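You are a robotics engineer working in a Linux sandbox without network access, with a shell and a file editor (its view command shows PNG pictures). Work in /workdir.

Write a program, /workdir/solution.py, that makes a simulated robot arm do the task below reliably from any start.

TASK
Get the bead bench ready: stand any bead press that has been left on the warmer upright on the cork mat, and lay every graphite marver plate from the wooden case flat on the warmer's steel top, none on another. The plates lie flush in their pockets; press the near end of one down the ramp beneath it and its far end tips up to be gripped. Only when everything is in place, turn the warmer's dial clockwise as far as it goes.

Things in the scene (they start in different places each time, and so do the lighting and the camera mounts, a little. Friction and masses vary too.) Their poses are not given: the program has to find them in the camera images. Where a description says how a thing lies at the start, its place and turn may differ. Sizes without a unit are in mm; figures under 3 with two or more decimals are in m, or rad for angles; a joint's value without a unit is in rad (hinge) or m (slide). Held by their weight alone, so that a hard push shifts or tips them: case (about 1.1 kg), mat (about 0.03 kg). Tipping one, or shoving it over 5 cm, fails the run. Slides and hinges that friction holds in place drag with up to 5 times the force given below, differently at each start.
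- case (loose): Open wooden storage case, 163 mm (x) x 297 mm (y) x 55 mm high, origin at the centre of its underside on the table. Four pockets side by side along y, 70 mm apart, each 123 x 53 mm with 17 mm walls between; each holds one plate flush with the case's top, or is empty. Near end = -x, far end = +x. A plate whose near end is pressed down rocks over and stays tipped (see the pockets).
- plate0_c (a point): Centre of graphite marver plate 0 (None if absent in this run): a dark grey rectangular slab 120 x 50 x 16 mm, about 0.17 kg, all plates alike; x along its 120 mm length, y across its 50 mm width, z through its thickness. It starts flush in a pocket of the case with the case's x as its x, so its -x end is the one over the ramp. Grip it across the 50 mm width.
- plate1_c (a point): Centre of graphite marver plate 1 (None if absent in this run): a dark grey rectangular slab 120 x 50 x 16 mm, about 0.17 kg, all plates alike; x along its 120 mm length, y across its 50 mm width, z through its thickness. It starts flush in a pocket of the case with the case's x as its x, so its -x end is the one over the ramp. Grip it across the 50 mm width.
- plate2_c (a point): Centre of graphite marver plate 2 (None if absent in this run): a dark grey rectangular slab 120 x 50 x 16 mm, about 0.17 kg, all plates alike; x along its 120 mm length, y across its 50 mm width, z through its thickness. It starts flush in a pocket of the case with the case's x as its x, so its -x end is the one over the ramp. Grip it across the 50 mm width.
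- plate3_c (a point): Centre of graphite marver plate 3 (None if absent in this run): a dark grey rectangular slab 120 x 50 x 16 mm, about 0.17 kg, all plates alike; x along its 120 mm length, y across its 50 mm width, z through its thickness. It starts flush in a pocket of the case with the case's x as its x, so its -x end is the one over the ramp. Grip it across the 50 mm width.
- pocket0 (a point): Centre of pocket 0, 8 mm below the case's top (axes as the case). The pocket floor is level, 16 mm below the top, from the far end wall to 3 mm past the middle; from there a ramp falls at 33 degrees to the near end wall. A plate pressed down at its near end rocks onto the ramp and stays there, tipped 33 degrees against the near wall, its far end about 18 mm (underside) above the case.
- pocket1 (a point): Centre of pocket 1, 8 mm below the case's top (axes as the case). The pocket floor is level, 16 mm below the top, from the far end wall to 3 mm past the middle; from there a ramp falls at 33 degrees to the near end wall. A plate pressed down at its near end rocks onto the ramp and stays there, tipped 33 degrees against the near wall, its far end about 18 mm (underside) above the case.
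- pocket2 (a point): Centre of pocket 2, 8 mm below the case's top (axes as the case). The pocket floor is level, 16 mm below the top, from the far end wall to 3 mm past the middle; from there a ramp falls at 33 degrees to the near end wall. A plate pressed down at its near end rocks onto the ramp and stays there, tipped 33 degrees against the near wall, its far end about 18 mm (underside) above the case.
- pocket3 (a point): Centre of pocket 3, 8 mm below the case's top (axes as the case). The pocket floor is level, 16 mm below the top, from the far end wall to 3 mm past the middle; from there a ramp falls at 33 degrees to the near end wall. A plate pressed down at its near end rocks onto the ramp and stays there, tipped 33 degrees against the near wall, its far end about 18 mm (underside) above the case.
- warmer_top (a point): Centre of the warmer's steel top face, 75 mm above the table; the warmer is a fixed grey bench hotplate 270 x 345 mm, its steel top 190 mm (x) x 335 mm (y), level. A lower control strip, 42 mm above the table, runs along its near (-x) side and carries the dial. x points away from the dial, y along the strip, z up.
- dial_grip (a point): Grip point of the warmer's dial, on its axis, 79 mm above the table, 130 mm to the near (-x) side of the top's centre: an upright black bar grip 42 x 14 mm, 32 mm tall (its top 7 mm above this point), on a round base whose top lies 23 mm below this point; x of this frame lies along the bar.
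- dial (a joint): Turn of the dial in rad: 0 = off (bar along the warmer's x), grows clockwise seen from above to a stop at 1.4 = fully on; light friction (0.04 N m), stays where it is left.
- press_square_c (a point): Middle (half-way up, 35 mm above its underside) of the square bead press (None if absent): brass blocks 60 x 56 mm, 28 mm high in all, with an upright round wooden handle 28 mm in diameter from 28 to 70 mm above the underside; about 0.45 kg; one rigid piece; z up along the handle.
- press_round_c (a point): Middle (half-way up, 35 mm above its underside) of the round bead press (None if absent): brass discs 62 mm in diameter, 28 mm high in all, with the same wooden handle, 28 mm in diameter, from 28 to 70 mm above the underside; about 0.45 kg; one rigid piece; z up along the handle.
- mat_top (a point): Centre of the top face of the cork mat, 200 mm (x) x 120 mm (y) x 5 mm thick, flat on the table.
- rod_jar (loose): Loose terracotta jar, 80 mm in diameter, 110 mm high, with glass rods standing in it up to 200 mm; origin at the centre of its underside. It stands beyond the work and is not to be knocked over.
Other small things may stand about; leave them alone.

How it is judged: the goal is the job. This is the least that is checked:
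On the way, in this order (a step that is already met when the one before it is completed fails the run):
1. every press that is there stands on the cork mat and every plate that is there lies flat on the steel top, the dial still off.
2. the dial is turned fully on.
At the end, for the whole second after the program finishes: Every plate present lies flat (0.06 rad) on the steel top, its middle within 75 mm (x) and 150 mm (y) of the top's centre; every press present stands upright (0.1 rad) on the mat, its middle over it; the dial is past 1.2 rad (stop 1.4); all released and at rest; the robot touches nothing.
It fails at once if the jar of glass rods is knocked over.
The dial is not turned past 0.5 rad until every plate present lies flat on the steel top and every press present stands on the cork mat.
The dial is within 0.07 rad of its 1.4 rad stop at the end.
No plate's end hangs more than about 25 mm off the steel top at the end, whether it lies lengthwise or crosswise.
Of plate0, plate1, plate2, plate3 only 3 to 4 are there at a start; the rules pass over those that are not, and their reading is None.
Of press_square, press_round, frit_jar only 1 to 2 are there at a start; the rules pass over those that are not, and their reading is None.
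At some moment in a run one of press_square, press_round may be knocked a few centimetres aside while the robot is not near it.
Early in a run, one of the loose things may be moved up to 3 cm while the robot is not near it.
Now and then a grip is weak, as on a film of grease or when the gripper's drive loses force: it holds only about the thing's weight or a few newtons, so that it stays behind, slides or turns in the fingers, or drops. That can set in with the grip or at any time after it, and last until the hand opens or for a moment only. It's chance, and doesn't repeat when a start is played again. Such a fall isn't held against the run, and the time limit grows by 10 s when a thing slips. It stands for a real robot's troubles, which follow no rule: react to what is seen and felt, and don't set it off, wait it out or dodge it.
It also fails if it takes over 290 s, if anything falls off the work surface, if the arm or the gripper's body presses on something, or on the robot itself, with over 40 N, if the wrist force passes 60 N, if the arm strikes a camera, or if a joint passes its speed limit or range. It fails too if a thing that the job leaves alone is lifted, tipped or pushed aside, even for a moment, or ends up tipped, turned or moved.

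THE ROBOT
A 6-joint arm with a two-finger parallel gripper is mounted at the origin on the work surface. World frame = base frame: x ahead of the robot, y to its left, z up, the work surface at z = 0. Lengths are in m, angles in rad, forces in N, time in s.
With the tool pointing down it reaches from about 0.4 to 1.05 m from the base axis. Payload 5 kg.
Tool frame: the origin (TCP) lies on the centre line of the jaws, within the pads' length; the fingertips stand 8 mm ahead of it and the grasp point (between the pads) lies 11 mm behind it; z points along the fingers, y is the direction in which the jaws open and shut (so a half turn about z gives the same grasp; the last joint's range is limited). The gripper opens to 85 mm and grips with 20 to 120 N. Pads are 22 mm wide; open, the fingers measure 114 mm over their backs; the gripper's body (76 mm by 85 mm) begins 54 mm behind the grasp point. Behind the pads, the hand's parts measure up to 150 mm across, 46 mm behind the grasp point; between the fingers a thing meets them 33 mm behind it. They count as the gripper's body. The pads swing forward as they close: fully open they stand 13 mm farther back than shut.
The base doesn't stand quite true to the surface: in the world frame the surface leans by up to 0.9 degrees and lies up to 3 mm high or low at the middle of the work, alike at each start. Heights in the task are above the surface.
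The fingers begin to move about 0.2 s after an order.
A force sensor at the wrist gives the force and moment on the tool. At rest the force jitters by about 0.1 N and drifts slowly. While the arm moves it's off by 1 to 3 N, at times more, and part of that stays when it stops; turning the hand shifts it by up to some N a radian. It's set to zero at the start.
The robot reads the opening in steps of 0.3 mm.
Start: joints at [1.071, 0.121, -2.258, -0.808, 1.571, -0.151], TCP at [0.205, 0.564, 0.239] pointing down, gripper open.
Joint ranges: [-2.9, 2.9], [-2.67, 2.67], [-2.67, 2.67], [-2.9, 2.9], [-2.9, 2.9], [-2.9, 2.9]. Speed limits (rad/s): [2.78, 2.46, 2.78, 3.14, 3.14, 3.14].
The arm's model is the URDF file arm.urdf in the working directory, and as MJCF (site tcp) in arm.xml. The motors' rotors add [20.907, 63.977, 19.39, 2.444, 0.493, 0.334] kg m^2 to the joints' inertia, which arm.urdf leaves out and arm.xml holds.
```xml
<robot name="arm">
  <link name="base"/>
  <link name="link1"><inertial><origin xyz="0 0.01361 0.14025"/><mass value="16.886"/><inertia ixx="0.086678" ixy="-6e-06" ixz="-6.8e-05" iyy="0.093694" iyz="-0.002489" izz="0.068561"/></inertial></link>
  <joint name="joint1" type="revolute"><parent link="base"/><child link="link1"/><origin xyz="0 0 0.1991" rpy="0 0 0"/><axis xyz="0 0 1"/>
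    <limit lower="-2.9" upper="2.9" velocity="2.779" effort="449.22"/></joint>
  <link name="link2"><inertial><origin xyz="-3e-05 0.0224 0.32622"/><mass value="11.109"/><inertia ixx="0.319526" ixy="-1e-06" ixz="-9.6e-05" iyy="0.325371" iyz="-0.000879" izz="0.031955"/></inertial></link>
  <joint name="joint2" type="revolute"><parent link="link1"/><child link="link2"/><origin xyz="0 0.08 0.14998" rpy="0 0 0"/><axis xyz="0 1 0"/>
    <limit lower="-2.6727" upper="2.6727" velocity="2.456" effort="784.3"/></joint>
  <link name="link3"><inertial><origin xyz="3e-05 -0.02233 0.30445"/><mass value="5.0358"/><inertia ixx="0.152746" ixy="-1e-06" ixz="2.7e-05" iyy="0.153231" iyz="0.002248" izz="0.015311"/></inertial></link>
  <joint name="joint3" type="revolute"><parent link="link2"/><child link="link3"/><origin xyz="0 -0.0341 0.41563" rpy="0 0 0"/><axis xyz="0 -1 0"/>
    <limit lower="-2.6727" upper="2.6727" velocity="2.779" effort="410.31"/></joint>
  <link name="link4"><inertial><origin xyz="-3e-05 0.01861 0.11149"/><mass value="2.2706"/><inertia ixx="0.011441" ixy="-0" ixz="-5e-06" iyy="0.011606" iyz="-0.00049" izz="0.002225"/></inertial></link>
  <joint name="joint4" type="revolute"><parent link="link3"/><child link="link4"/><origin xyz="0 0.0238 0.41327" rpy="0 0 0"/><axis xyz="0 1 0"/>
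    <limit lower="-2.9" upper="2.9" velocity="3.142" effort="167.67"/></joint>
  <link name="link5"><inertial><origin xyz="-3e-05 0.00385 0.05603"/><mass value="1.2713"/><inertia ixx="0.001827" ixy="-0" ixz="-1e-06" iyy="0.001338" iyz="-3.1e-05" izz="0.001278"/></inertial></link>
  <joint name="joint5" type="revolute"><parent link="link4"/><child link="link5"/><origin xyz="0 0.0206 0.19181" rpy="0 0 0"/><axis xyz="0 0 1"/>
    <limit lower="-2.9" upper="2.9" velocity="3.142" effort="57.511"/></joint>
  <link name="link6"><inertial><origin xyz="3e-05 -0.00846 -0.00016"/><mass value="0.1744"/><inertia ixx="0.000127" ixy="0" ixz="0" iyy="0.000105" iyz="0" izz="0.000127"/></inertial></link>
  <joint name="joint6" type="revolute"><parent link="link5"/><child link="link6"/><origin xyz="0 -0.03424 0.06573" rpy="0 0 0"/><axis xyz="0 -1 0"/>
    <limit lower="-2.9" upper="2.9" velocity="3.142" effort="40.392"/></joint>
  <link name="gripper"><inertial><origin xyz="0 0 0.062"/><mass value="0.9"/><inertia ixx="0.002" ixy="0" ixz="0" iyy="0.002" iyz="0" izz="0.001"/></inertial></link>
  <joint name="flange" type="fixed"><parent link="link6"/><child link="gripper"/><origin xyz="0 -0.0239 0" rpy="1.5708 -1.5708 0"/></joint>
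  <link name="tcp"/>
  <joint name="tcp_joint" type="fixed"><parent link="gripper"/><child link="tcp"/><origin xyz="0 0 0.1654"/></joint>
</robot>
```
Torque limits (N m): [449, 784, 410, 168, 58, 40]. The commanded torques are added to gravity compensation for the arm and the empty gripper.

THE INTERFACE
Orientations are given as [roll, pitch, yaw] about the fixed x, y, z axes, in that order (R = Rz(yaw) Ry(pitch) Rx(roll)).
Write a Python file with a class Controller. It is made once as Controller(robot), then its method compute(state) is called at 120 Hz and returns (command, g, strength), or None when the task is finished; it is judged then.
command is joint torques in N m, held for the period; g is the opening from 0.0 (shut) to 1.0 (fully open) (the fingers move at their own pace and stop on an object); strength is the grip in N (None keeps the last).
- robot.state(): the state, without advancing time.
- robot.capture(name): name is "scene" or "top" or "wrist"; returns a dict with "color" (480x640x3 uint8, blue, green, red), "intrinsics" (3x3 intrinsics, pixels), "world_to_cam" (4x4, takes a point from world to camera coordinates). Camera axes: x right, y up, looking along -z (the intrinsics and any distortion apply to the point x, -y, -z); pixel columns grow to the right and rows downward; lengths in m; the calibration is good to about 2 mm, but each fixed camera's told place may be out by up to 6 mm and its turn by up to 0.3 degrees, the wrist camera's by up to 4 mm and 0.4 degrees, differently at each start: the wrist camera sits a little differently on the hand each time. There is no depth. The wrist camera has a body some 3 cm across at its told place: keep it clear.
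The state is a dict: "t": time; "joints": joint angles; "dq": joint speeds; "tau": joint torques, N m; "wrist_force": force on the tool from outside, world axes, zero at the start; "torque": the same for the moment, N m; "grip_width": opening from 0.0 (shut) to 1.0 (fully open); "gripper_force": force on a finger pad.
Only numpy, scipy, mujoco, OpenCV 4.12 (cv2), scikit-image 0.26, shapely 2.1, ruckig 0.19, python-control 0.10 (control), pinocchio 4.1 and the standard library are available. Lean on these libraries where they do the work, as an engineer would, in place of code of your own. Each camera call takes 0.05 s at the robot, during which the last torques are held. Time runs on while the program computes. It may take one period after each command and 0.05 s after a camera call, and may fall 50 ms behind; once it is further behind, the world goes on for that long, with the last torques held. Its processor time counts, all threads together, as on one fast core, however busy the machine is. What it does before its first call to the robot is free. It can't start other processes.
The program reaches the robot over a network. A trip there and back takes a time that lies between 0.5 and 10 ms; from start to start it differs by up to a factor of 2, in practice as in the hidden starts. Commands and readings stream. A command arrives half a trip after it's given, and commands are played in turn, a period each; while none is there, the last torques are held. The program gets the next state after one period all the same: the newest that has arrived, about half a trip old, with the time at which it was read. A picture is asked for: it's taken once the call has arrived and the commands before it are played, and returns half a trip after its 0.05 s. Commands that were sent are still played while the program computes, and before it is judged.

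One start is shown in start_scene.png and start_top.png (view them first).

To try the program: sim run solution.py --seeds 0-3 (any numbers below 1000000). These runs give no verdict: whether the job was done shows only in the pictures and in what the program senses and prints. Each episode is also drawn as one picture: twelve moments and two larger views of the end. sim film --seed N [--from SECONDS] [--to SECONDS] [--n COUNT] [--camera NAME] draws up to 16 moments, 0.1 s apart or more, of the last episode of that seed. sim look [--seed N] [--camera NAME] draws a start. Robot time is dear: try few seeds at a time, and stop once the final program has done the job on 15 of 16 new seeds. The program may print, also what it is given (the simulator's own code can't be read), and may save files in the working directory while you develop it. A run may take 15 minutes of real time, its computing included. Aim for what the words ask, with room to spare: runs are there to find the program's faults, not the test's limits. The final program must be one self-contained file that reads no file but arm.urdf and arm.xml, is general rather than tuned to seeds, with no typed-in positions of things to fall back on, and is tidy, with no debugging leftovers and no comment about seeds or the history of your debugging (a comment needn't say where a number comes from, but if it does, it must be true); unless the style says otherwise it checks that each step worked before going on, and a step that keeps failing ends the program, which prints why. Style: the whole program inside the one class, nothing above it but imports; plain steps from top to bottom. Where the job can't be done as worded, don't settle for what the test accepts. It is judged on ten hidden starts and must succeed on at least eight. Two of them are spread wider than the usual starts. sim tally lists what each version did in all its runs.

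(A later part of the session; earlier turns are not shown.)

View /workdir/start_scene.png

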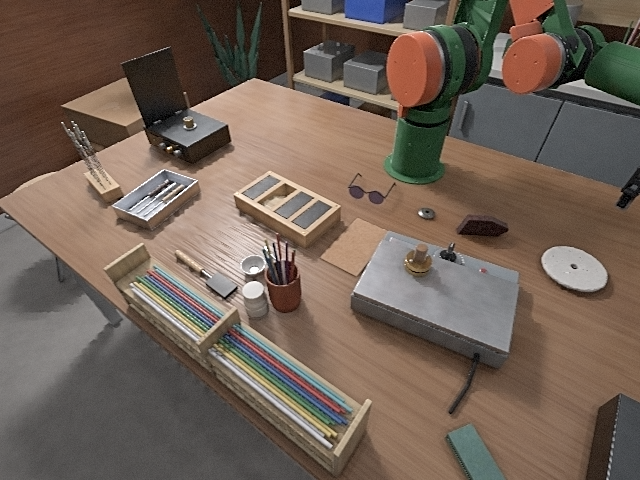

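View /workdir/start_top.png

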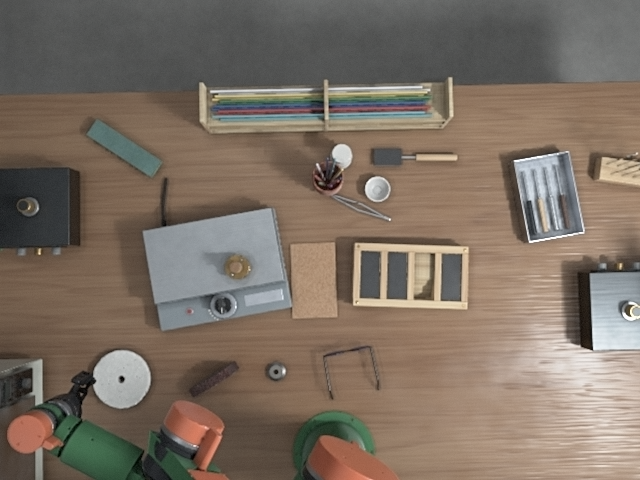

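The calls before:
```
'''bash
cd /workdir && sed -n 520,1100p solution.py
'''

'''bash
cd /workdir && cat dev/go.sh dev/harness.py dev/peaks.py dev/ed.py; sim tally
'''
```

```text

    def find_presses(self, shot, count, least, centre=(0.52, 0.0), size=(0.56, 1.2)):
        """Poses of the presses' undersides, from the ring of brass around each handle."""
        def ring(x, y):
            r = np.hypot(x, y)
            return (r > 0.016) & (r < 0.028), (r > 0.045) & (r < 0.055)

        grid = self.grid(centre, size, 0.003)
        allowed, found = ~self.inside(*self.local("case", grid), self.CASE + 0.02), []
        high = self.inside(*self.local("warmer", grid), self.STEEL)
        floor = np.where(high, self.STEEL[2], self.MAT[2])
        brass = self.brass(self.sample(shot, grid, floor + 0.028), high)
        for _ in range(count):
            score, (x, y, _) = self.match(grid, [(brass, ring)], [0.0], allowed)
            self.scores = getattr(self, "scores", []) + [round(float(score), 2)]
            if score > least:
                distance = np.linalg.norm(grid - (x, y), axis=-1)
                found.append(self.pose([x, y, floor.flat[distance.argmin()]]))
                allowed &= distance > 0.05
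        return found

    def refine_press(self, shot, press):
        """A press's pose, upright or on its side, from its brass in a wrist picture; None if unseen."""
        floor, grid = press[2, 3], self.grid(press[:2, 3], (0.18, 0.18), 0.001)
        view, distance = self.sample(shot, grid, floor + 0.014), np.hypot(*self.local(press, grid))
        yellow = cv2.blur(view[..., 2], (3, 3))
        levels = np.percentile(yellow[distance < 0.035], 80), np.percentile(yellow[distance > 0.05], 70)
        brass = (yellow > np.mean(levels)) & (self.grey(view) < 0.5) & ~self.inside(*self.local("case", grid), self.CASE)
        for other in self.presses:  # the two may touch
            brass &= np.hypot(*self.local(other, grid)) >= distance
        brass = cv2.morphologyEx(brass.astype(np.uint8), cv2.MORPH_OPEN, np.ones((3, 3)))
        brass = cv2.morphologyEx(brass, cv2.MORPH_CLOSE, np.ones((7, 7)))
        blobs = []
        for outline in cv2.findContours(brass, cv2.RETR_EXTERNAL, cv2.CHAIN_APPROX_SIMPLE)[0]:
            hull = cv2.convexHull(outline[:, 0, ::-1].copy())
            area = cv2.moments(hull)
            if 1300 < area["m00"] < 5500:
                blobs.append((grid[0, 0] + 0.001 * np.array([area["m10"], area["m01"]]) / area["m00"], hull))
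        if not blobs:
            return None
        centre, hull = min(blobs, key=lambda blob: np.linalg.norm(blob[0] - press[:2, 3]))
        _, size, angle = cv2.minAreaRect(hull)
        self.report(f"blob {np.round(size)} {(centre - press[:2, 3]).round(4)}")
        if min(size) > 47:
            return self.pose([*centre, floor])

        # On its side, the handle sticks out along the brass's short way, where its flanks show.
        eye = np.linalg.inv(self.to_camera(shot))[:3, 3]
        middle = eye + (np.r_[centre, floor + 0.014] - eye) * (eye[2] - floor - 0.03) / (eye[2] - floor - 0.014)
        yaw = np.radians(angle + 90 * (size[0] > size[1]))
        poses = self.pose(middle, 0, np.pi / 2, np.array([yaw, yaw + np.pi])) @ self.pose([0, 0, -0.014])
        flanks = np.array([[[0, y, z] for y in np.arange(-0.018, 0.0181, 0.001)] for z in np.arange(0.04, 0.066, 0.002)])
        steps = [np.abs(np.diff(self.sample(shot, self.apply(pose, flanks))[..., 0].mean(axis=0))) for pose in poses]
        self.report(f"flanks {[(s[:9].max().round(3), s[-9:].max().round(3)) for s in steps]}")
        return poses[np.argmax([step[:9].max() * step[-9:].max() for step in steps])]

    def find_plates(self, shot):
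        """Confirm the laid plates, and roughly place any other that has left the case."""
        grid = self.grid((0.52, 0.0), (0.7, 1.3), 0.003)
        floor = np.where(self.inside(*self.local("warmer", grid), self.STEEL + 0.03), self.STEEL[2], 0.02)
        view, before = (self.sample(s, grid, floor + self.PLATE[2]) for s in (shot, self.backdrop))
        change = self.plateness(view) - self.plateness(before)
        new = np.clip((change - np.median(change)) / 0.7, 0, 1)
        x, y = self.local("case", grid)
        new[self.inside(x, y, self.CASE)] = 1
        for middle in self.pockets:
            new[self.inside(x, y - middle, self.PLATE + 0.008)] = 0
        slab = new * self.grey(view, 0.15)

        def best_near(point):
            window = tuple(slice(max(i - 45, 0), i + 46) for i in ((point - grid[0, 0]) / 0.003).astype(int))
            near = np.linalg.norm(grid[window] - point, axis=-1) < 0.05
            score, (x, y, yaw) = self.match(grid[window], [(slab[window], self.patch(self.PLATE, 0.012))],
                                            np.radians(np.arange(-90, 90, 5)), near)
            self.scores = getattr(self, "scores", []) + [round(float(score), 2), round(1000 * float(np.hypot(x - point[0], y - point[1])))]
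            height = floor.flat[np.linalg.norm(grid - (x, y), axis=-1).argmin()]
            return score, self.pose([x, y, height + self.PLATE[2] / 2], yaw=yaw)

        expected, self.laid, self.strays = self.laid, [], []
        for plate in expected:
            score, seen = best_near(plate[:2, 3])
            if score > 0.2 and np.linalg.norm((seen - plate)[:2, 3]) < 0.016 and abs(seen[:2, 0] @ plate[:2, 1]) < 0.2:
                self.laid.append(plate)
        for plate in self.laid:
            slab[self.inside(*self.local(plate, grid), self.PLATE + 0.012)] = 0
        while len(self.pockets) + len(self.laid) + len(self.strays) < self.plate_count:
            self.strays.append(best_near(grid.reshape(-1, 2)[cv2.blur(slab, (15, 15)).argmax()])[1])
            slab[self.inside(*self.local(self.strays[-1], grid), self.PLATE + 0.012)] = 0

    def find_clutter(self, shot):
        """Boxes around the rod jar and around the small grey and white things on the table."""
        grid = self.grid((0.55, 0.0), (0.7, 1.3), 0.004)
        view = self.sample(shot, grid, 0.11)
        red = np.clip((self.wood[2] - view[..., 2]) / 0.06, 0, 1) * (1 - self.grey(view))
        disc = lambda x, y: (np.hypot(x, y) < 0.04, np.abs(np.hypot(x, y) - 0.06) < 0.01)
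        _, (x, y, _) = self.match(grid, [(red, disc)], [0.0], np.abs(grid[..., 0] - 0.65) < 0.19)
        self.jar = [(self.pose([x, y, 0]), (0, 0, 0.205), 0.055)]
        if shot is self.first_shot:
            odd = (self.grey(self.sample(shot, grid, 0.03)) > 0.5) & ~self.over_warmer(grid, 0.05)
            odd &= ~self.inside(*self.local("case", grid), self.CASE + 0.02)
            for outline in cv2.findContours(odd.astype(np.uint8), cv2.RETR_EXTERNAL, cv2.CHAIN_APPROX_SIMPLE)[0]:
                centre, size, angle = cv2.minAreaRect(outline[:, 0, ::-1].copy())
                size = 0.004 * (np.array(size) + 1)
                if 0.01 < size.min() < 0.1:
                    # Their heights are unknown: round things count as tall, long ones as low.
                    pose = self.pose([*(grid[0, 0] + 0.004 * np.array(centre)), 0], yaw=np.radians(angle))
                    radius = size.min() / 2 if size.min() > 0.7 * size.max() else 0.0
                    self.clutter.append((pose, (*(size / 2 - radius), 0.07 if radius else 0.02), radius))

    def read_dial(self, shot):
        """The dial's turn, from the white pointer on top of its black bar."""
        def pointer(x, y):
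            return self.inside(x + 0.012, y, (0.013, 0.002)), self.inside(x, y, (0.04, 0.009)) & (np.abs(y) > 0.002)

        centre, yaw = self.apply(self.frame("warmer"), self.DIAL)[:2], self.est["warmer"][2]
        grid = self.grid(centre, (0.06, 0.06), 0.0004)
        brightness = self.sample(shot, grid, self.DIAL[2] + 0.007)[..., 0]
        score, (x, y, seen) = self.match(grid, [(brightness, pointer)], yaw - np.arange(-0.1, 1.55, 0.02),
                                         np.linalg.norm(grid - centre, axis=-1) < 0.003)
        self.report(f"pointer {score:.2f} {yaw - seen:.2f} {(np.array([x, y]) - centre).round(4)}")
        if score < 0.25:
            raise RuntimeError("the dial's pointer is not in sight")
        return np.clip(yaw - seen, 0, self.DIAL_STOP)

    def over_warmer(self, points, margin=0.0):
        x, y = self.local("warmer", points)
        return self.inside(x + 0.035, y, self.WARMER + margin)

    def standing(self, press):
        """True for a press on the mat at a spot where it is known to have stood upright."""
        return self.on_mat(press) and any(np.linalg.norm(press[:2, 3] - spot) < 0.012 for spot in self.stood)

    def on_mat(self, press):
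        return press[2, 3] < 0.02 and bool(self.inside(*self.local("mat", press[:2, 3]), self.MAT - 0.044))

    # ------------------------------------------------------------------ pictures

    def take(self, camera):
        """A picture as three channels of log ratios: brightness, red over blue, and yellowness."""
        yield from self.hold(0.2)
        shot = dict(self.robot.capture(camera), camera=camera)
        blue, green, red = cv2.split(cv2.log(cv2.GaussianBlur(shot["color"].astype(np.float32), (0, 0), 0.7) + 8))
        shot["channels"] = cv2.merge([(blue + green + red) / 3, red - blue, green - 0.55 * blue - 0.45 * red])
        return shot

    def look_at(self, point, distance, yaw=0.0, lean=0.0):
        """Bring the wrist camera over a point, as near the given yaw and lean as there is room."""
        turns, leans = np.meshgrid(np.arange(-1.5, 1.51, 0.25), np.arange(0, 0.51, 0.05))
        poses = self.hand([0, 0, 0], yaw + turns, lean + leans)
        sight = self.camera @ [0, 0.17 * distance, -distance, 1]
        poses[..., :3, 3] = point - (poses @ sight)[..., :3]
        costs = self.cost(poses, self.STROKE, self.obstacles()) + 0.02 * (np.abs(turns) + leans)
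        yield from self.travel(self.ik(self.cheapest(poses, costs, "take a picture")))
        return (yield from self.take("wrist"))

    def to_camera(self, shot):
        mount = self.est[shot["camera"]]
        return self.pose(mount[:3], *mount[3:]) @ shot["world_to_cam"] @ self.table()

    def project(self, shot, points):
        rays = self.apply(self.to_camera(shot), points) * (1, -1, -1) @ shot["intrinsics"].T
        return rays[..., :2] / rays[..., 2:]

    def sample(self, shot, points, height=None):
        """The picture's channels at a table of points, taken at a height if one is given."""
        if height is not None:
            points = np.dstack([points[..., :2], np.broadcast_to(height, points.shape[:2])])
        return cv2.remap(shot["channels"], self.project(shot, points).astype(np.float32), None,
                         cv2.INTER_LINEAR, borderMode=cv2.BORDER_REPLICATE)

    def in_view(self, shot, points):
        u, v = np.moveaxis(self.project(shot, points), -1, 0)
        return (u > 3) & (u < 636) & (v > 3) & (v < (self.FINGER_ROW if shot["camera"] == "wrist" else 476))

    def grey(self, view, margin=0.21):
        """0 to 1: how surely a colour is less red than the table by the margin."""
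        return np.clip((self.wood[1] - margin - view[..., 1]) / 0.1, 0, 1)

    def brass(self, view, on_steel):
        """On steel all that is not grey belongs to a press; elsewhere it takes brass's yellow."""
        yellow = np.clip((view[..., 2] - self.wood[2] - 0.035) / 0.04, 0, 1)
        return np.where(on_steel, np.maximum(yellow, 0.7), yellow) * (1 - self.grey(view))

    @staticmethod
    def plateness(view):
        return -view[..., 0] - 2 * view[..., 1]

    @staticmethod
    def grid(centre, size, step):
        axes = [c + step * np.arange(-round(s / 2 / step), round(s / 2 / step) + 1) for c, s in zip(centre, size)]
        return np.dstack(np.meshgrid(*axes, indexing="ij"))

    def patch(self, size, rim=0.018):
        """A pattern for match: a rectangle against a rim around it."""
        return lambda x, y: (self.inside(x, y, size), self.inside(x, y, size + 2 * rim) & ~self.inside(x, y, size))

    def match(self, grid, layers, yaws, allowed):
        """Best score and (x, y, yaw) of patterns, each to be high on one mask and low on another."""
        step = grid[1, 0, 0] - grid[0, 0, 0]
        cells = self.grid((0, 0), (150 * step, 150 * step), step) + 1e-5
        best = (-np.inf, None)
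        for yaw in yaws:
            x, y = self.local(self.pose([0, 0, 0], yaw=yaw), cells)
            scores = 0
            for image, pattern in layers:
                high, low = pattern(x, y)
                kernel = (high / high.sum() - low / low.sum()).astype(np.float32)
                edge = min(np.argwhere(kernel).min(), len(kernel) - 1 - np.argwhere(kernel).max())
                kernel = kernel[edge:len(kernel) - edge, edge:len(kernel) - edge]
                scores = scores + cv2.filter2D(image.astype(np.float32), -1, kernel, borderType=cv2.BORDER_CONSTANT)
            scores = np.where(allowed, scores / len(layers), -np.inf)
            if scores.max() > best[0]:
                best = (scores.max(), np.array([*grid.reshape(-1, 2)[scores.argmax()], yaw]))
        return best

    def edges(self, name, shot):
        """Points on a thing's visible edges, their outward normals, and the colour step across each."""
        if name == "case":
            outlines = [((0, 0, self.CASE[2]), self.CASE, (0, 1, 2, 3), (-0.5, 1, -4))]
            outlines += [((0, y, self.CASE[2]), self.PLATE + 0.002, (0, 1, 2, 3), (1, 2, 0))
                         for y in self.pockets if y not in self.disturbed]
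        else:
            outlines = [((0, 0, self.STEEL[2]), self.STEEL, (0, 1, 3), (0, 1, 0)),
                        ((0, 0, self.STEEL[2]), self.STEEL, (2,), (-0.5, -2, 0))]
        eye, marks = np.linalg.inv(self.to_camera(shot) @ self.frame(name))[:3, 3], []
        for centre, size, sides, step in outlines:
            for side in sides:
                normal = np.array([(1, 0, 0), (0, 1, 0), (-1, 0, 0), (0, -1, 0)][side])
                middle, half = centre + normal * size[side % 2] / 2, size[1 - side % 2] / 2 - 0.008
                if step[0] <= 0 and (eye - middle) @ normal > 0:
                    continue  # an outer side that faces the camera hides the outline
                marks += [(middle + along * np.array([-normal[1], normal[0], 0]), normal, step)
                          for along in np.arange(-half, half, 0.007)]
        marks = np.array(marks, float)
        return marks[self.in_view(shot, self.apply(self.frame(name), marks[:, 0]))].transpose(1, 0, 2)

    def fit(self, sightings, names, reaches):
        """Adjust the named estimates until model edges meet the pictures; True if they do."""
        spread = {"wrist": [0.002] * 3 + [0.004] * 3, "top": [0.004] * 3 + [0.003] * 3,
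                  "table": [0.005, 0.01, 0.01], "case": [0.1, 0.1, 1.0], "warmer": [0.1, 0.1, 1.0]}
        scale = np.concatenate([spread[name] for name in names])
        prior = np.concatenate([self.est[name] for name in names])
        cuts = np.cumsum([len(spread[name]) for name in names])[:-1]

        def misses(values):
            self.est.update(zip(names, np.split(prior + values * scale, cuts)))
< truncated lines 247-281 >
...e, height], yaw=np.arctan2(plate[1, 0], plate[0, 0]))
        return score, self.raised(plate, -0.002)

    def locate_plate(self, guess, spread, shots, generations=25):
        """Score and pose of the best fit within spread (x, y, z, roll, pitch, yaw) of a guess."""
        spread = np.array(spread)
        free = np.flatnonzero(spread)

        def poses(values):
            shifts = np.zeros((*values.shape[1:], 6))
            shifts[..., free] = values.T
            return guess @ self.pose(shifts[..., :3], *shifts[..., 3:].T)

        def misfit(values):
            return -np.mean([self.plate_score(poses(values), shots, gap) for gap in (0.001, 0.004)], axis=0)

        best = differential_evolution(misfit, np.c_[-spread, spread][free], maxiter=generations, popsize=12,
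                                      tol=0.002, polish=False, vectorized=True, updating="deferred", seed=0)
        return -best.fun, poses(best.x)

    def plate_score(self, poses, shots, gap):
        """How well plate poses fit the pictures, 0 to 1: a step across the outline, grey within."""
        flat = poses.reshape(-1, 4, 4)
        points, axes, faces = self.plate_edges

        def placed(local):
            return local @ flat[:, :3, :3].transpose(0, 2, 1) + flat[:, None, :3, 3]

        middle = placed(np.array([[x, y, 0] for x in (-0.04, -0.013, 0.013, 0.04) for y in (-0.013, 0.013)]))
        scores = []
        for shot in shots:
            eye = np.linalg.inv(self.to_camera(shot) @ flat)[:, None, :3, 3] - points
            faces_seen = (np.einsum("npk,pfk->npf", eye, faces) > 0).sum(axis=-1)
            out = np.cross(eye, axes)
            out *= gap * np.sign((out * faces.sum(axis=1)).sum(axis=-1, keepdims=True)) / np.linalg.norm(
                out, axis=-1, keepdims=True)
            inner, outer = placed(points - out), placed(points + out)
            change = self.sample(shot, inner) - self.sample(shot, outer)
            step = (np.where(faces_seen == 1, self.plateness(change), np.abs(change) @ (1, 2, 0)) / 0.25).clip(0, 1)
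            weight = (faces_seen > 0) * np.where(points[:, 2] > 0, 1.0, 0.3)  # shadows blur the lower edges
            edge = (step * weight * self.in_view(shot, outer)).sum(axis=1) / weight.sum(axis=1)
            scores.append(edge * (0.4 + 0.6 * self.grey(self.sample(shot, middle), 0.1).mean(axis=1)))
        return np.mean(scores, axis=0).reshape(poses.shape[:-2])

    def box_edges(self, size, counts):
        """Points along a box's edges, each with its edge's direction and its two faces' normals."""
        points, axes, faces = [], [], []
        for axis, count in enumerate(counts):
            a, b = np.delete(np.eye(3), axis, axis=0)
            for i, j, k in itertools.product((-1, 1), (-1, 1), (np.arange(count) + 0.5) / count * 2 - 1):
                points.append((i * a + j * b + k * np.eye(3)[axis]) * size / 2)
                axes.append(np.eye(3)[axis])
                faces.append((i * a, j * b))
        return np.array(points), np.array(axes), np.array(faces)

    # ------------------------------------------------------------------ room for the hand

    def obstacles(self):
        """Upright boxes with round corners: (pose of the underside, half x, half y, height, radius)."""
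        warmer = self.frame("warmer")
        return [(self.pose([0, 0, -0.1]), (2, 2, 0.1), 0),
                (warmer, (0.1, 0.1725, self.STEEL[2]), 0),
                (warmer @ self.pose([-0.135, 0, 0]), (0.035, 0.1725, 0.042), 0),
                (warmer @ self.pose([self.DIAL[0], 0, 0]), (0, 0, 0.086), 0.022),
                (self.frame("case"), self.CASE * (0.5, 0.5, 1), 0),
                *self.jar, *self.clutter,
                *map(self.press_box, self.presses), *map(self.plate_box, self.laid + self.strays)]

    @staticmethod
    def press_box(press):
        return press, (0, 0, 0.07), 0.038

    def plate_box(self, plate):
        return plate @ self.pose([0, 0, -self.PLATE[2] / 2]), self.PLATE * (0.5, 0.5, 1), 0

    def hand_spheres(self, width):
        """Spheres (x, y, z, radius) that cover the hand, the wrist and the camera."""
        half, tip = width / 2, 0.008 - 0.013 * (width / self.STROKE) ** 2.6
        side = [[x, half + 0.004, tip - 0.004, 0.004] for x in (-0.007, 0.007)]
        side += [[x, half + 0.007, tip - 0.018, 0.008] for x in (-0.004, 0.004)]
        side += [[0, half + 0.012, tip - 0.038, 0.015], [0, 0.035 + half / 2, -0.066, 0.02]]
        side += [[x, -y, z, r] for x, y, z, r in side]
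        return np.array(side + [[0, 0, -0.075, 0.03], [0, 0, -0.105, 0.045], [0, 0, -0.145, 0.045],
                                [0, 0, -0.21, 0.055], [*self.camera[:3, 3], 0.025], [0.05, 0, -0.15, 0.022]])

    def clearance(self, poses, spheres, things):
        """For each pose, the least distance from spheres moving with it to the obstacles."""
        centres = spheres[:, :3] @ np.swapaxes(poses[..., :3, :3], -1, -2) + poses[..., None, :3, 3]
        least = np.inf
        for pose, (half_x, half_y, height), radius in things:
            x, y, z = np.moveaxis((centres - pose[:3, 3]) @ pose[:3, :3], -1, 0)
            x, y, z = np.abs(x) - half_x, np.abs(y) - half_y, np.abs(z - height / 2) - height / 2
            flat = np.hypot(np.maximum(x, 0), np.maximum(y, 0)) + np.minimum(np.maximum(x, y), 0) - radius
            gap = np.hypot(np.maximum(flat, 0), np.maximum(z, 0)) + np.minimum(np.maximum(flat, z), 0)
            least = np.minimum(least, (gap - spheres[:, 3]).min(axis=-1))
        return least

    def cost(self, poses, width, things):
        """Lower for hand poses with more room; infinite if out of reach or in collision."""
        spheres = self.hand_spheres(width)
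        fingers = spheres[:, 3] < 0.01
        tips, body = (self.clearance(poses, spheres[part], things) for part in (fingers, ~fingers))
        jar = self.clearance(poses, spheres, self.jar)
        possible = self.reachable(poses) & self.reachable(self.raised(poses, 0.04)) & (tips > 0) & (body > 0.003)
        return np.where(possible, -np.minimum(tips, 0.005) - np.minimum(body, 0.03) - 2 * np.minimum(jar, 0.03), np.inf)

    @staticmethod
    def cheapest(poses, costs, purpose):
        if not np.isfinite(costs.min()):
            raise RuntimeError(f"there is no room for the hand to {purpose}")
        return poses.reshape(-1, 4, 4)[costs.argmin()]

    # ------------------------------------------------------------------ moving

    def hold(self, seconds):
        for _ in range(round(seconds / self.PERIOD)):
            yield self.q_ref, np.zeros(6), np.zeros(6)

    def travel(self, goal, load=None, things=None, stop=None):
        """Go to joint angles along the lowest arch that clears the obstacles."""
        if np.abs(goal - self.q_ref).max() < 1e-3:
            return False
        things = self.obstacles() if things is None else things
        spheres = self.hand_spheres(max(self.opening, self.state["grip_width"] * self.STROKE))
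        spheres = spheres if load is None else np.vstack([spheres, load])
        ends, s, arches = self.fk(np.array([self.q_ref, goal])), np.linspace(0, 1, 41), []
        for rise in (0.0, 0.02, 0.04, 0.06, 0.08, 0.1, 0.125, 0.15, 0.18, 0.22, 0.26, 0.3):
            tops = [self.ik(self.raised(end, max(ends[:, 2, 3].min() + rise - end[2, 3], 0))) for end in ends]
            tops = np.clip(tops, -self.JOINT_RANGE, self.JOINT_RANGE)
            path = BPoly(np.array([self.q_ref, *tops, goal])[:, None], [0, 1])
            room = self.clearance(self.fk(path(s)), spheres, things)
            wanted = np.minimum(0.025, np.minimum(room[0] + 0.1 * s, room[-1] + 0.1 * (1 - s)) - 0.002)
            arches.append(((room - wanted).min(), path))
            if arches[-1][0] >= 0:
                break
        path = max(arches, key=lambda arch: arch[0])[1]
        length = np.linalg.norm(np.diff(self.fk(path(s))[:, :3, 3], axis=0), axis=1).sum()
        return (yield from self.run(path, 0.0 if load is None else length / self.CARRY_SPEED, stop, braking=0.2))

    def move(self, goal, speed, stop=None, steady=False):
        """Go to a hand pose in a straight line; True if stopped on the way."""
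        start, s = self.fk(self.q_ref), np.linspace(0, 1, 9)
        poses = self.pose(start[:3, 3] + s[:, None] * (goal - start)[:3, 3])
        poses[:, :3, :3] = Slerp([0, 1], Rotation.from_matrix([start[:3, :3], goal[:3, :3]]))(s).as_matrix()
        seconds = np.linalg.norm((goal - start)[:3, 3]) / speed * (1.0 if steady else 1.9)
        return (yield from self.follow(poses, seconds, stop, steady))

    def feel(self, goal, speed, force):
        """Creep towards a pose until the force changes by so much; True if it did."""
        yield from self.hold(0.1)
        return (yield from self.move(goal, speed, self.force_change(force), steady=True))

    def force_change(self, limit):
        before = self.state["wrist_force"]
        return lambda: np.linalg.norm(self.state["wrist_force"] - before) > limit

    def follow(self, poses, seconds, stop=None, steady=False):
        joints = np.clip(self.ik(np.array(poses)), -self.JOINT_RANGE, self.JOINT_RANGE)
        path = CubicSpline(np.linspace(0, 1, len(joints)), joints)
        return (yield from self.run(path, seconds, stop, steady=steady))

    def run(self, path, seconds, stop=None, steady=False, braking=0.0):
        """Play a joint path within the speed limits; True if the stop condition ended it."""
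        u = np.linspace(0, 1, 101)
        if steady:
            timing = CubicSpline(u, np.cumsum(np.minimum(1, 12 * u * (1 - u))))
        else:
            timing = CubicSpline(u, 10 * u**3 - 15 * u**4 + 6 * u**5)
        motion = CubicSpline(u, path(timing(u) / timing(1)), bc_type="clamped")
        seconds = max(seconds, 0.25, (np.abs(motion(u, 1)) / self.JOINT_SPEED).max(),
                      np.sqrt((np.abs(motion(u, 2)) / self.JOINT_ACCEL).max()))
        yield from self.hold(3 * self.PERIOD)
        phase, rate, slowing, clock = 0.0, 1 / seconds, 0.0, self.state["t"]
        while phase < 1 and rate > 0:
            yield motion(phase), motion(phase, 1) * rate, motion(phase, 2) * rate**2 - motion(phase, 1) * slowing
            if stop and not slowing and stop():
                if not braking:
                    self.q_ref = self.state["joints"].copy()
                    return True
                slowing = rate / braking
            step, clock = min(self.state["t"] - clock, 3 * self.PERIOD), self.state["t"]
            phase, rate = phase + rate * step, rate - slowing * step
        self.q_ref = motion(min(phase, 1.0))
        return bool(slowing)

    # ------------------------------------------------------------------ geometry

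    @staticmethod
    def pose(position, roll=0.0, pitch=0.0, yaw=0.0):
        position = np.asarray(position, float)
        angles = np.stack(np.broadcast_arrays(roll, pitch, yaw), axis=-1)
        pose = np.tile(np.eye(4), (*np.broadcast_shapes(position.shape[:-1], angles.shape[:-1]), 1, 1))
        pose[..., :3, :3] = Rotation.from_euler("xyz", angles.reshape(-1, 3)).as_matrix().reshape(
            *angles.shape[:-1], 3, 3)
        pose[..., :3, 3] = position
        return pose

    def hand(self, position, yaw, lean):
        """The hand pointing down, its camera towards yaw and its body leaning that way."""
        return self.pose(position, np.pi, lean, yaw)

    @staticmethod
    def raised(poses, height):
        poses = poses.copy()
        poses[..., 2, 3] += height
        return poses

    def frame(self, name):
        x, y, yaw = self.est[name]
        return self.pose([x, y, 0], yaw=yaw)

    def table(self):
        height, roll, pitch = self.est["table"]
        return self.pose([0, 0, height], roll, pitch)

    @staticmethod
    def apply(pose, points):
        return points @ pose[:3, :points.shape[-1]].T + pose[:3, 3]

    def local(self, thing, points):
        """x and y of points in the frame of a thing, given by its name or its pose."""
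        pose = self.frame(thing) if isinstance(thing, str) else thing
        return np.moveaxis((points[..., :2] - pose[:2, 3]) @ pose[:2, :2], -1, 0)

    @staticmethod
    def inside(x, y, size):
        return (np.abs(x) < size[0] / 2) & (np.abs(y) < size[1] / 2)

    def fk(self, joints):
        poses = np.tile(np.eye(4), (*joints.shape[:-1], 1, 1))
        for q, pose in zip(joints.reshape(-1, 6), poses.reshape(-1, 4, 4)):
            self.data.qpos[:] = q
            mujoco.mj_kinematics(self.model, self.data)
            pose[:3, :3], pose[:3, 3] = self.data.site_xmat[0].reshape(3, 3), self.data.site_xpos[0]
        return np.linalg.inv(self.table()) @ poses

    def ik(self, poses):
        """Joint angles in closed form, with the elbow up and the wrist ahead of it."""
        poses, link = self.table() @ poses, self.model.body_pos
        axis = poses[..., :3, 2]
        wrist = poses[..., :3, 3] - axis * (self.model.site_pos[0, 2] - link[7, 1] - link[6, 1])
        x, y, z = np.moveaxis(wrist, -1, 0)
        q1 = np.arctan2(y, x) - np.arcsin(np.minimum(link[2:6, 1].sum() / np.hypot(x, y), 1))
        ahead = np.stack([np.cos(q1), np.sin(q1), 0 * q1], axis=-1)
        pitch = np.arctan2(-axis[..., 2], (axis * ahead).sum(axis=-1))
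        q5 = np.arccos(np.clip(np.cross(axis, ahead)[..., 2], -1, 1))
        forward = ahead * np.sin(pitch)[..., None] + np.multiply.outer(np.cos(pitch), (0, 0, 1))
        q6 = -np.arctan2((poses[..., :3, 1] * forward).sum(axis=-1), (poses[..., :3, 0] * forward).sum(axis=-1))
        joint4 = wrist - forward * (link[5, 2] + link[6, 2])
        out, up = (joint4 * ahead).sum(axis=-1), joint4[..., 2] - link[1, 2] - link[2, 2]
        upper, lower = link[3, 2], link[4, 2]
        bend = np.arccos(np.clip((out**2 + up**2 - upper**2 - lower**2) / (2 * upper * lower), -1, 1))
        q2 = np.arctan2(out, up) - np.arctan2(lower * np.sin(bend), upper + lower * np.cos(bend))
        return np.stack([q1, q2, -bend, pitch - q2 - bend, q5, q6], axis=-1)

    def reachable(self, poses):
        """True within the joint ranges, with the arm neither stretched out nor folded onto its base."""
        joints = self.ik(poses)
        shoulder, elbow = joints[..., 1], joints[..., 2]
        return (np.abs(joints) < self.JOINT_RANGE).all(axis=-1) & (elbow < -0.3) & (shoulder - elbow < 3.45)

    def least_tilt(self, pose):
        """The smallest lean away from the base with which the elbow allows a hand pose."""
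        x, y, _ = pose[:3, 3]
        tilts = np.tile(np.eye(4), (40, 1, 1))
        tilts[:, :3, :3] = Rotation.from_rotvec(
            np.outer(np.linspace(0, 0.3, 40), (-y, x, 0)) / np.hypot(x, y)).as_matrix()
        poses = self.pose(pose[:3, 3]) @ tilts @ self.pose(-pose[:3, 3]) @ pose
        possible = self.reachable(poses) & self.reachable(self.raised(poses, 0.035))
        return self.cheapest(tilts, np.where(possible, np.arange(40), np.inf), "turn the dial")
```

```text
#!/bin/bash
# usage: go.sh [extra harness] -- seeds...   (one logged run per seed, in parallel)
cd /workdir
one(){ cat solution.py dev/harness.py $EXTRA | sed "s/run_TAG/run_$1/; s/SEEDNUM/$1/" > dev/r_$1.py; sim run dev/r_$1.py --seeds $1 > data/out_$1.txt 2>&1; rm dev/r_$1.py; python dev/merge.py $1; }
export -f one
printf '%s\n' "$@" | xargs -P ${PAR:-3} -I{} bash -c 'one {}'
for s in "$@"; do cat data/out_$s.txt; done


_Base = Controller
import pickle, os, traceback
class Controller(_Base):
    MAX_SETBACKS = 2
    def __init__(self, robot):
        self.log, self.shots, self.notes = [], [], []
        super().__init__(robot)
    def take(self, camera):
        shot = yield from super().take(camera)
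        self.shots.append({**{k: v for k, v in shot.items() if k != 'channels'}, 't': self.state['t'], 'q': self.q_ref.copy(),
                           'est': {k: v.copy() for k, v in self.est.items()}, 'pockets': list(self.pockets), 'laid': list(self.laid), 'presses': list(self.presses)})
        if not hasattr(self, 'f'): self.f = open('data/shots_run_TAG.pkl', 'wb')
        pickle.dump((self.shots.pop(), self.log, {k: getattr(self, k) for k in ('wood', 'camera') if hasattr(self, k)}), self.f); self.f.flush(); self.log = []
        return shot
    def survey(self):
        self.scores = []
        yield from super().survey()
        self.report(f"survey pockets {self.pockets} scores {self.scores} presses {[np.round(self.local('mat', p[:2,3])*1e3).tolist() for p in self.presses]} laid {len(self.laid)} strays {[np.round(p[:2,3]*1e3).tolist() for p in self.strays]}")
    def calibrate(self):
        yield from super().calibrate()
        self.report(f"calib {getattr(self,'errors',None)} " + str({k: (v*1e3).round(1).tolist() for k, v in self.est.items() if k in('wrist','table')}))
    def compute(self, state):
        try:
            r = super().compute(state)
        except Exception:
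            print(traceback.format_exc()); r = None
        if r is None:
            pass
        else:
            self.log.append(dict(state, qr=self.q_ref, cmd=r[0]))
        return r
import pickle,numpy as np,sys
from scipy.signal import find_peaks
for tag in sys.argv[1:]:
    log=pickle.load(open(f'data/run_{tag}.pkl','rb'))[0]; g=lambda k:np.array([l[k] for l in log]); t=g('t')
    F=np.convolve(np.linalg.norm(g('wrist_force'),axis=1),np.ones(5)/5,'same')
    print(tag,'peaks',[(round(t[i],1),round(F[i])) for i in find_peaks(F,height=16,distance=120)[0]],'q3min',g('joints')[:,2].min().round(3),'err',np.abs(g('qr')-g('joints')).max(0).round(3))
class Ed:
    def __init__(s): s.s=open('/workdir/solution.py').read()
    def rep(s,a,b):
        assert s.s.count(a)==1,(s.s.count(a),a); s.s=s.s.replace(a,b)
    def fn(s,name,text):
        import re
        a=s.s.index(f"    def {name}(")
        m=re.search(r"\n\n(    def |    @|    # ---)",s.s[a:]); b=a+m.start()+2 if m else len(s.s)
        s.s=s.s[:a]+(text.strip('\n')+"\n\n" if text.strip() else '')+s.s[b:]
    def save(s): open('/workdir/solution.py','w').write(s.s.rstrip('\n')+'\n')
versions 1-10: 57 runs
version 11, dev/r_12.py: 1 runs, on seeds 12; peak wrist force 12 N, highest fall 75 mm, largest shift of a thing to be left alone 2 mm
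version 12, dev/r_9.py: 1 runs, on seeds 9; peak wrist force 20 N, highest fall 110 mm, largest shift of a thing to be left alone 0 mm
version 13, dev/r_14.py: 1 runs, on seeds 14; peak wrist force 24 N, highest fall 78 mm, largest shift of a thing to be left alone 0 mm
version 14, dev/r_18.py: 1 runs, on seeds 18; peak wrist force 24 N, highest fall 253 mm, largest shift of a thing to be left alone 50 mm
version 15, dev/r_18.py: 1 runs, on seeds 18; peak wrist force 7 N, highest fall 276 mm, largest shift of a thing to be left alone 0 mm
version 16, dev/r_13.py: 1 runs, on seeds 13; peak wrist force 21 N, highest fall 164 mm, largest shift of a thing to be left alone 0 mm
version 17, dev/r_15.py: 1 runs, on seeds 15; peak wrist force 19 N, highest fall 192 mm, largest shift of a thing to be left alone 0 mm
version 18, dev/r_4.py: 1 runs, on seeds 4; peak wrist force 62 N, highest fall 0 mm, largest shift of a thing to be left alone 0 mm
version 19, dev/r_33.py: 1 runs, on seeds 33; peak wrist force 25 N, highest fall 0 mm, largest shift of a thing to be left alone 0 mm
version 20, dev/r_41.py: 1 runs, on seeds 41; peak wrist force 10 N, highest fall 0 mm, largest shift of a thing to be left alone 0 mm
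version 21, dev/r_1.py: 1 runs, on seeds 1; peak wrist force 17 N, highest fall 8 mm, largest shift of a thing to be left alone 16 mm
version 22, dev/r_44.py: 1 runs, on seeds 44; peak wrist force 35 N, highest fall 0 mm, largest shift of a thing to be left alone 1 mm
The program as it stands hasn't run.
```

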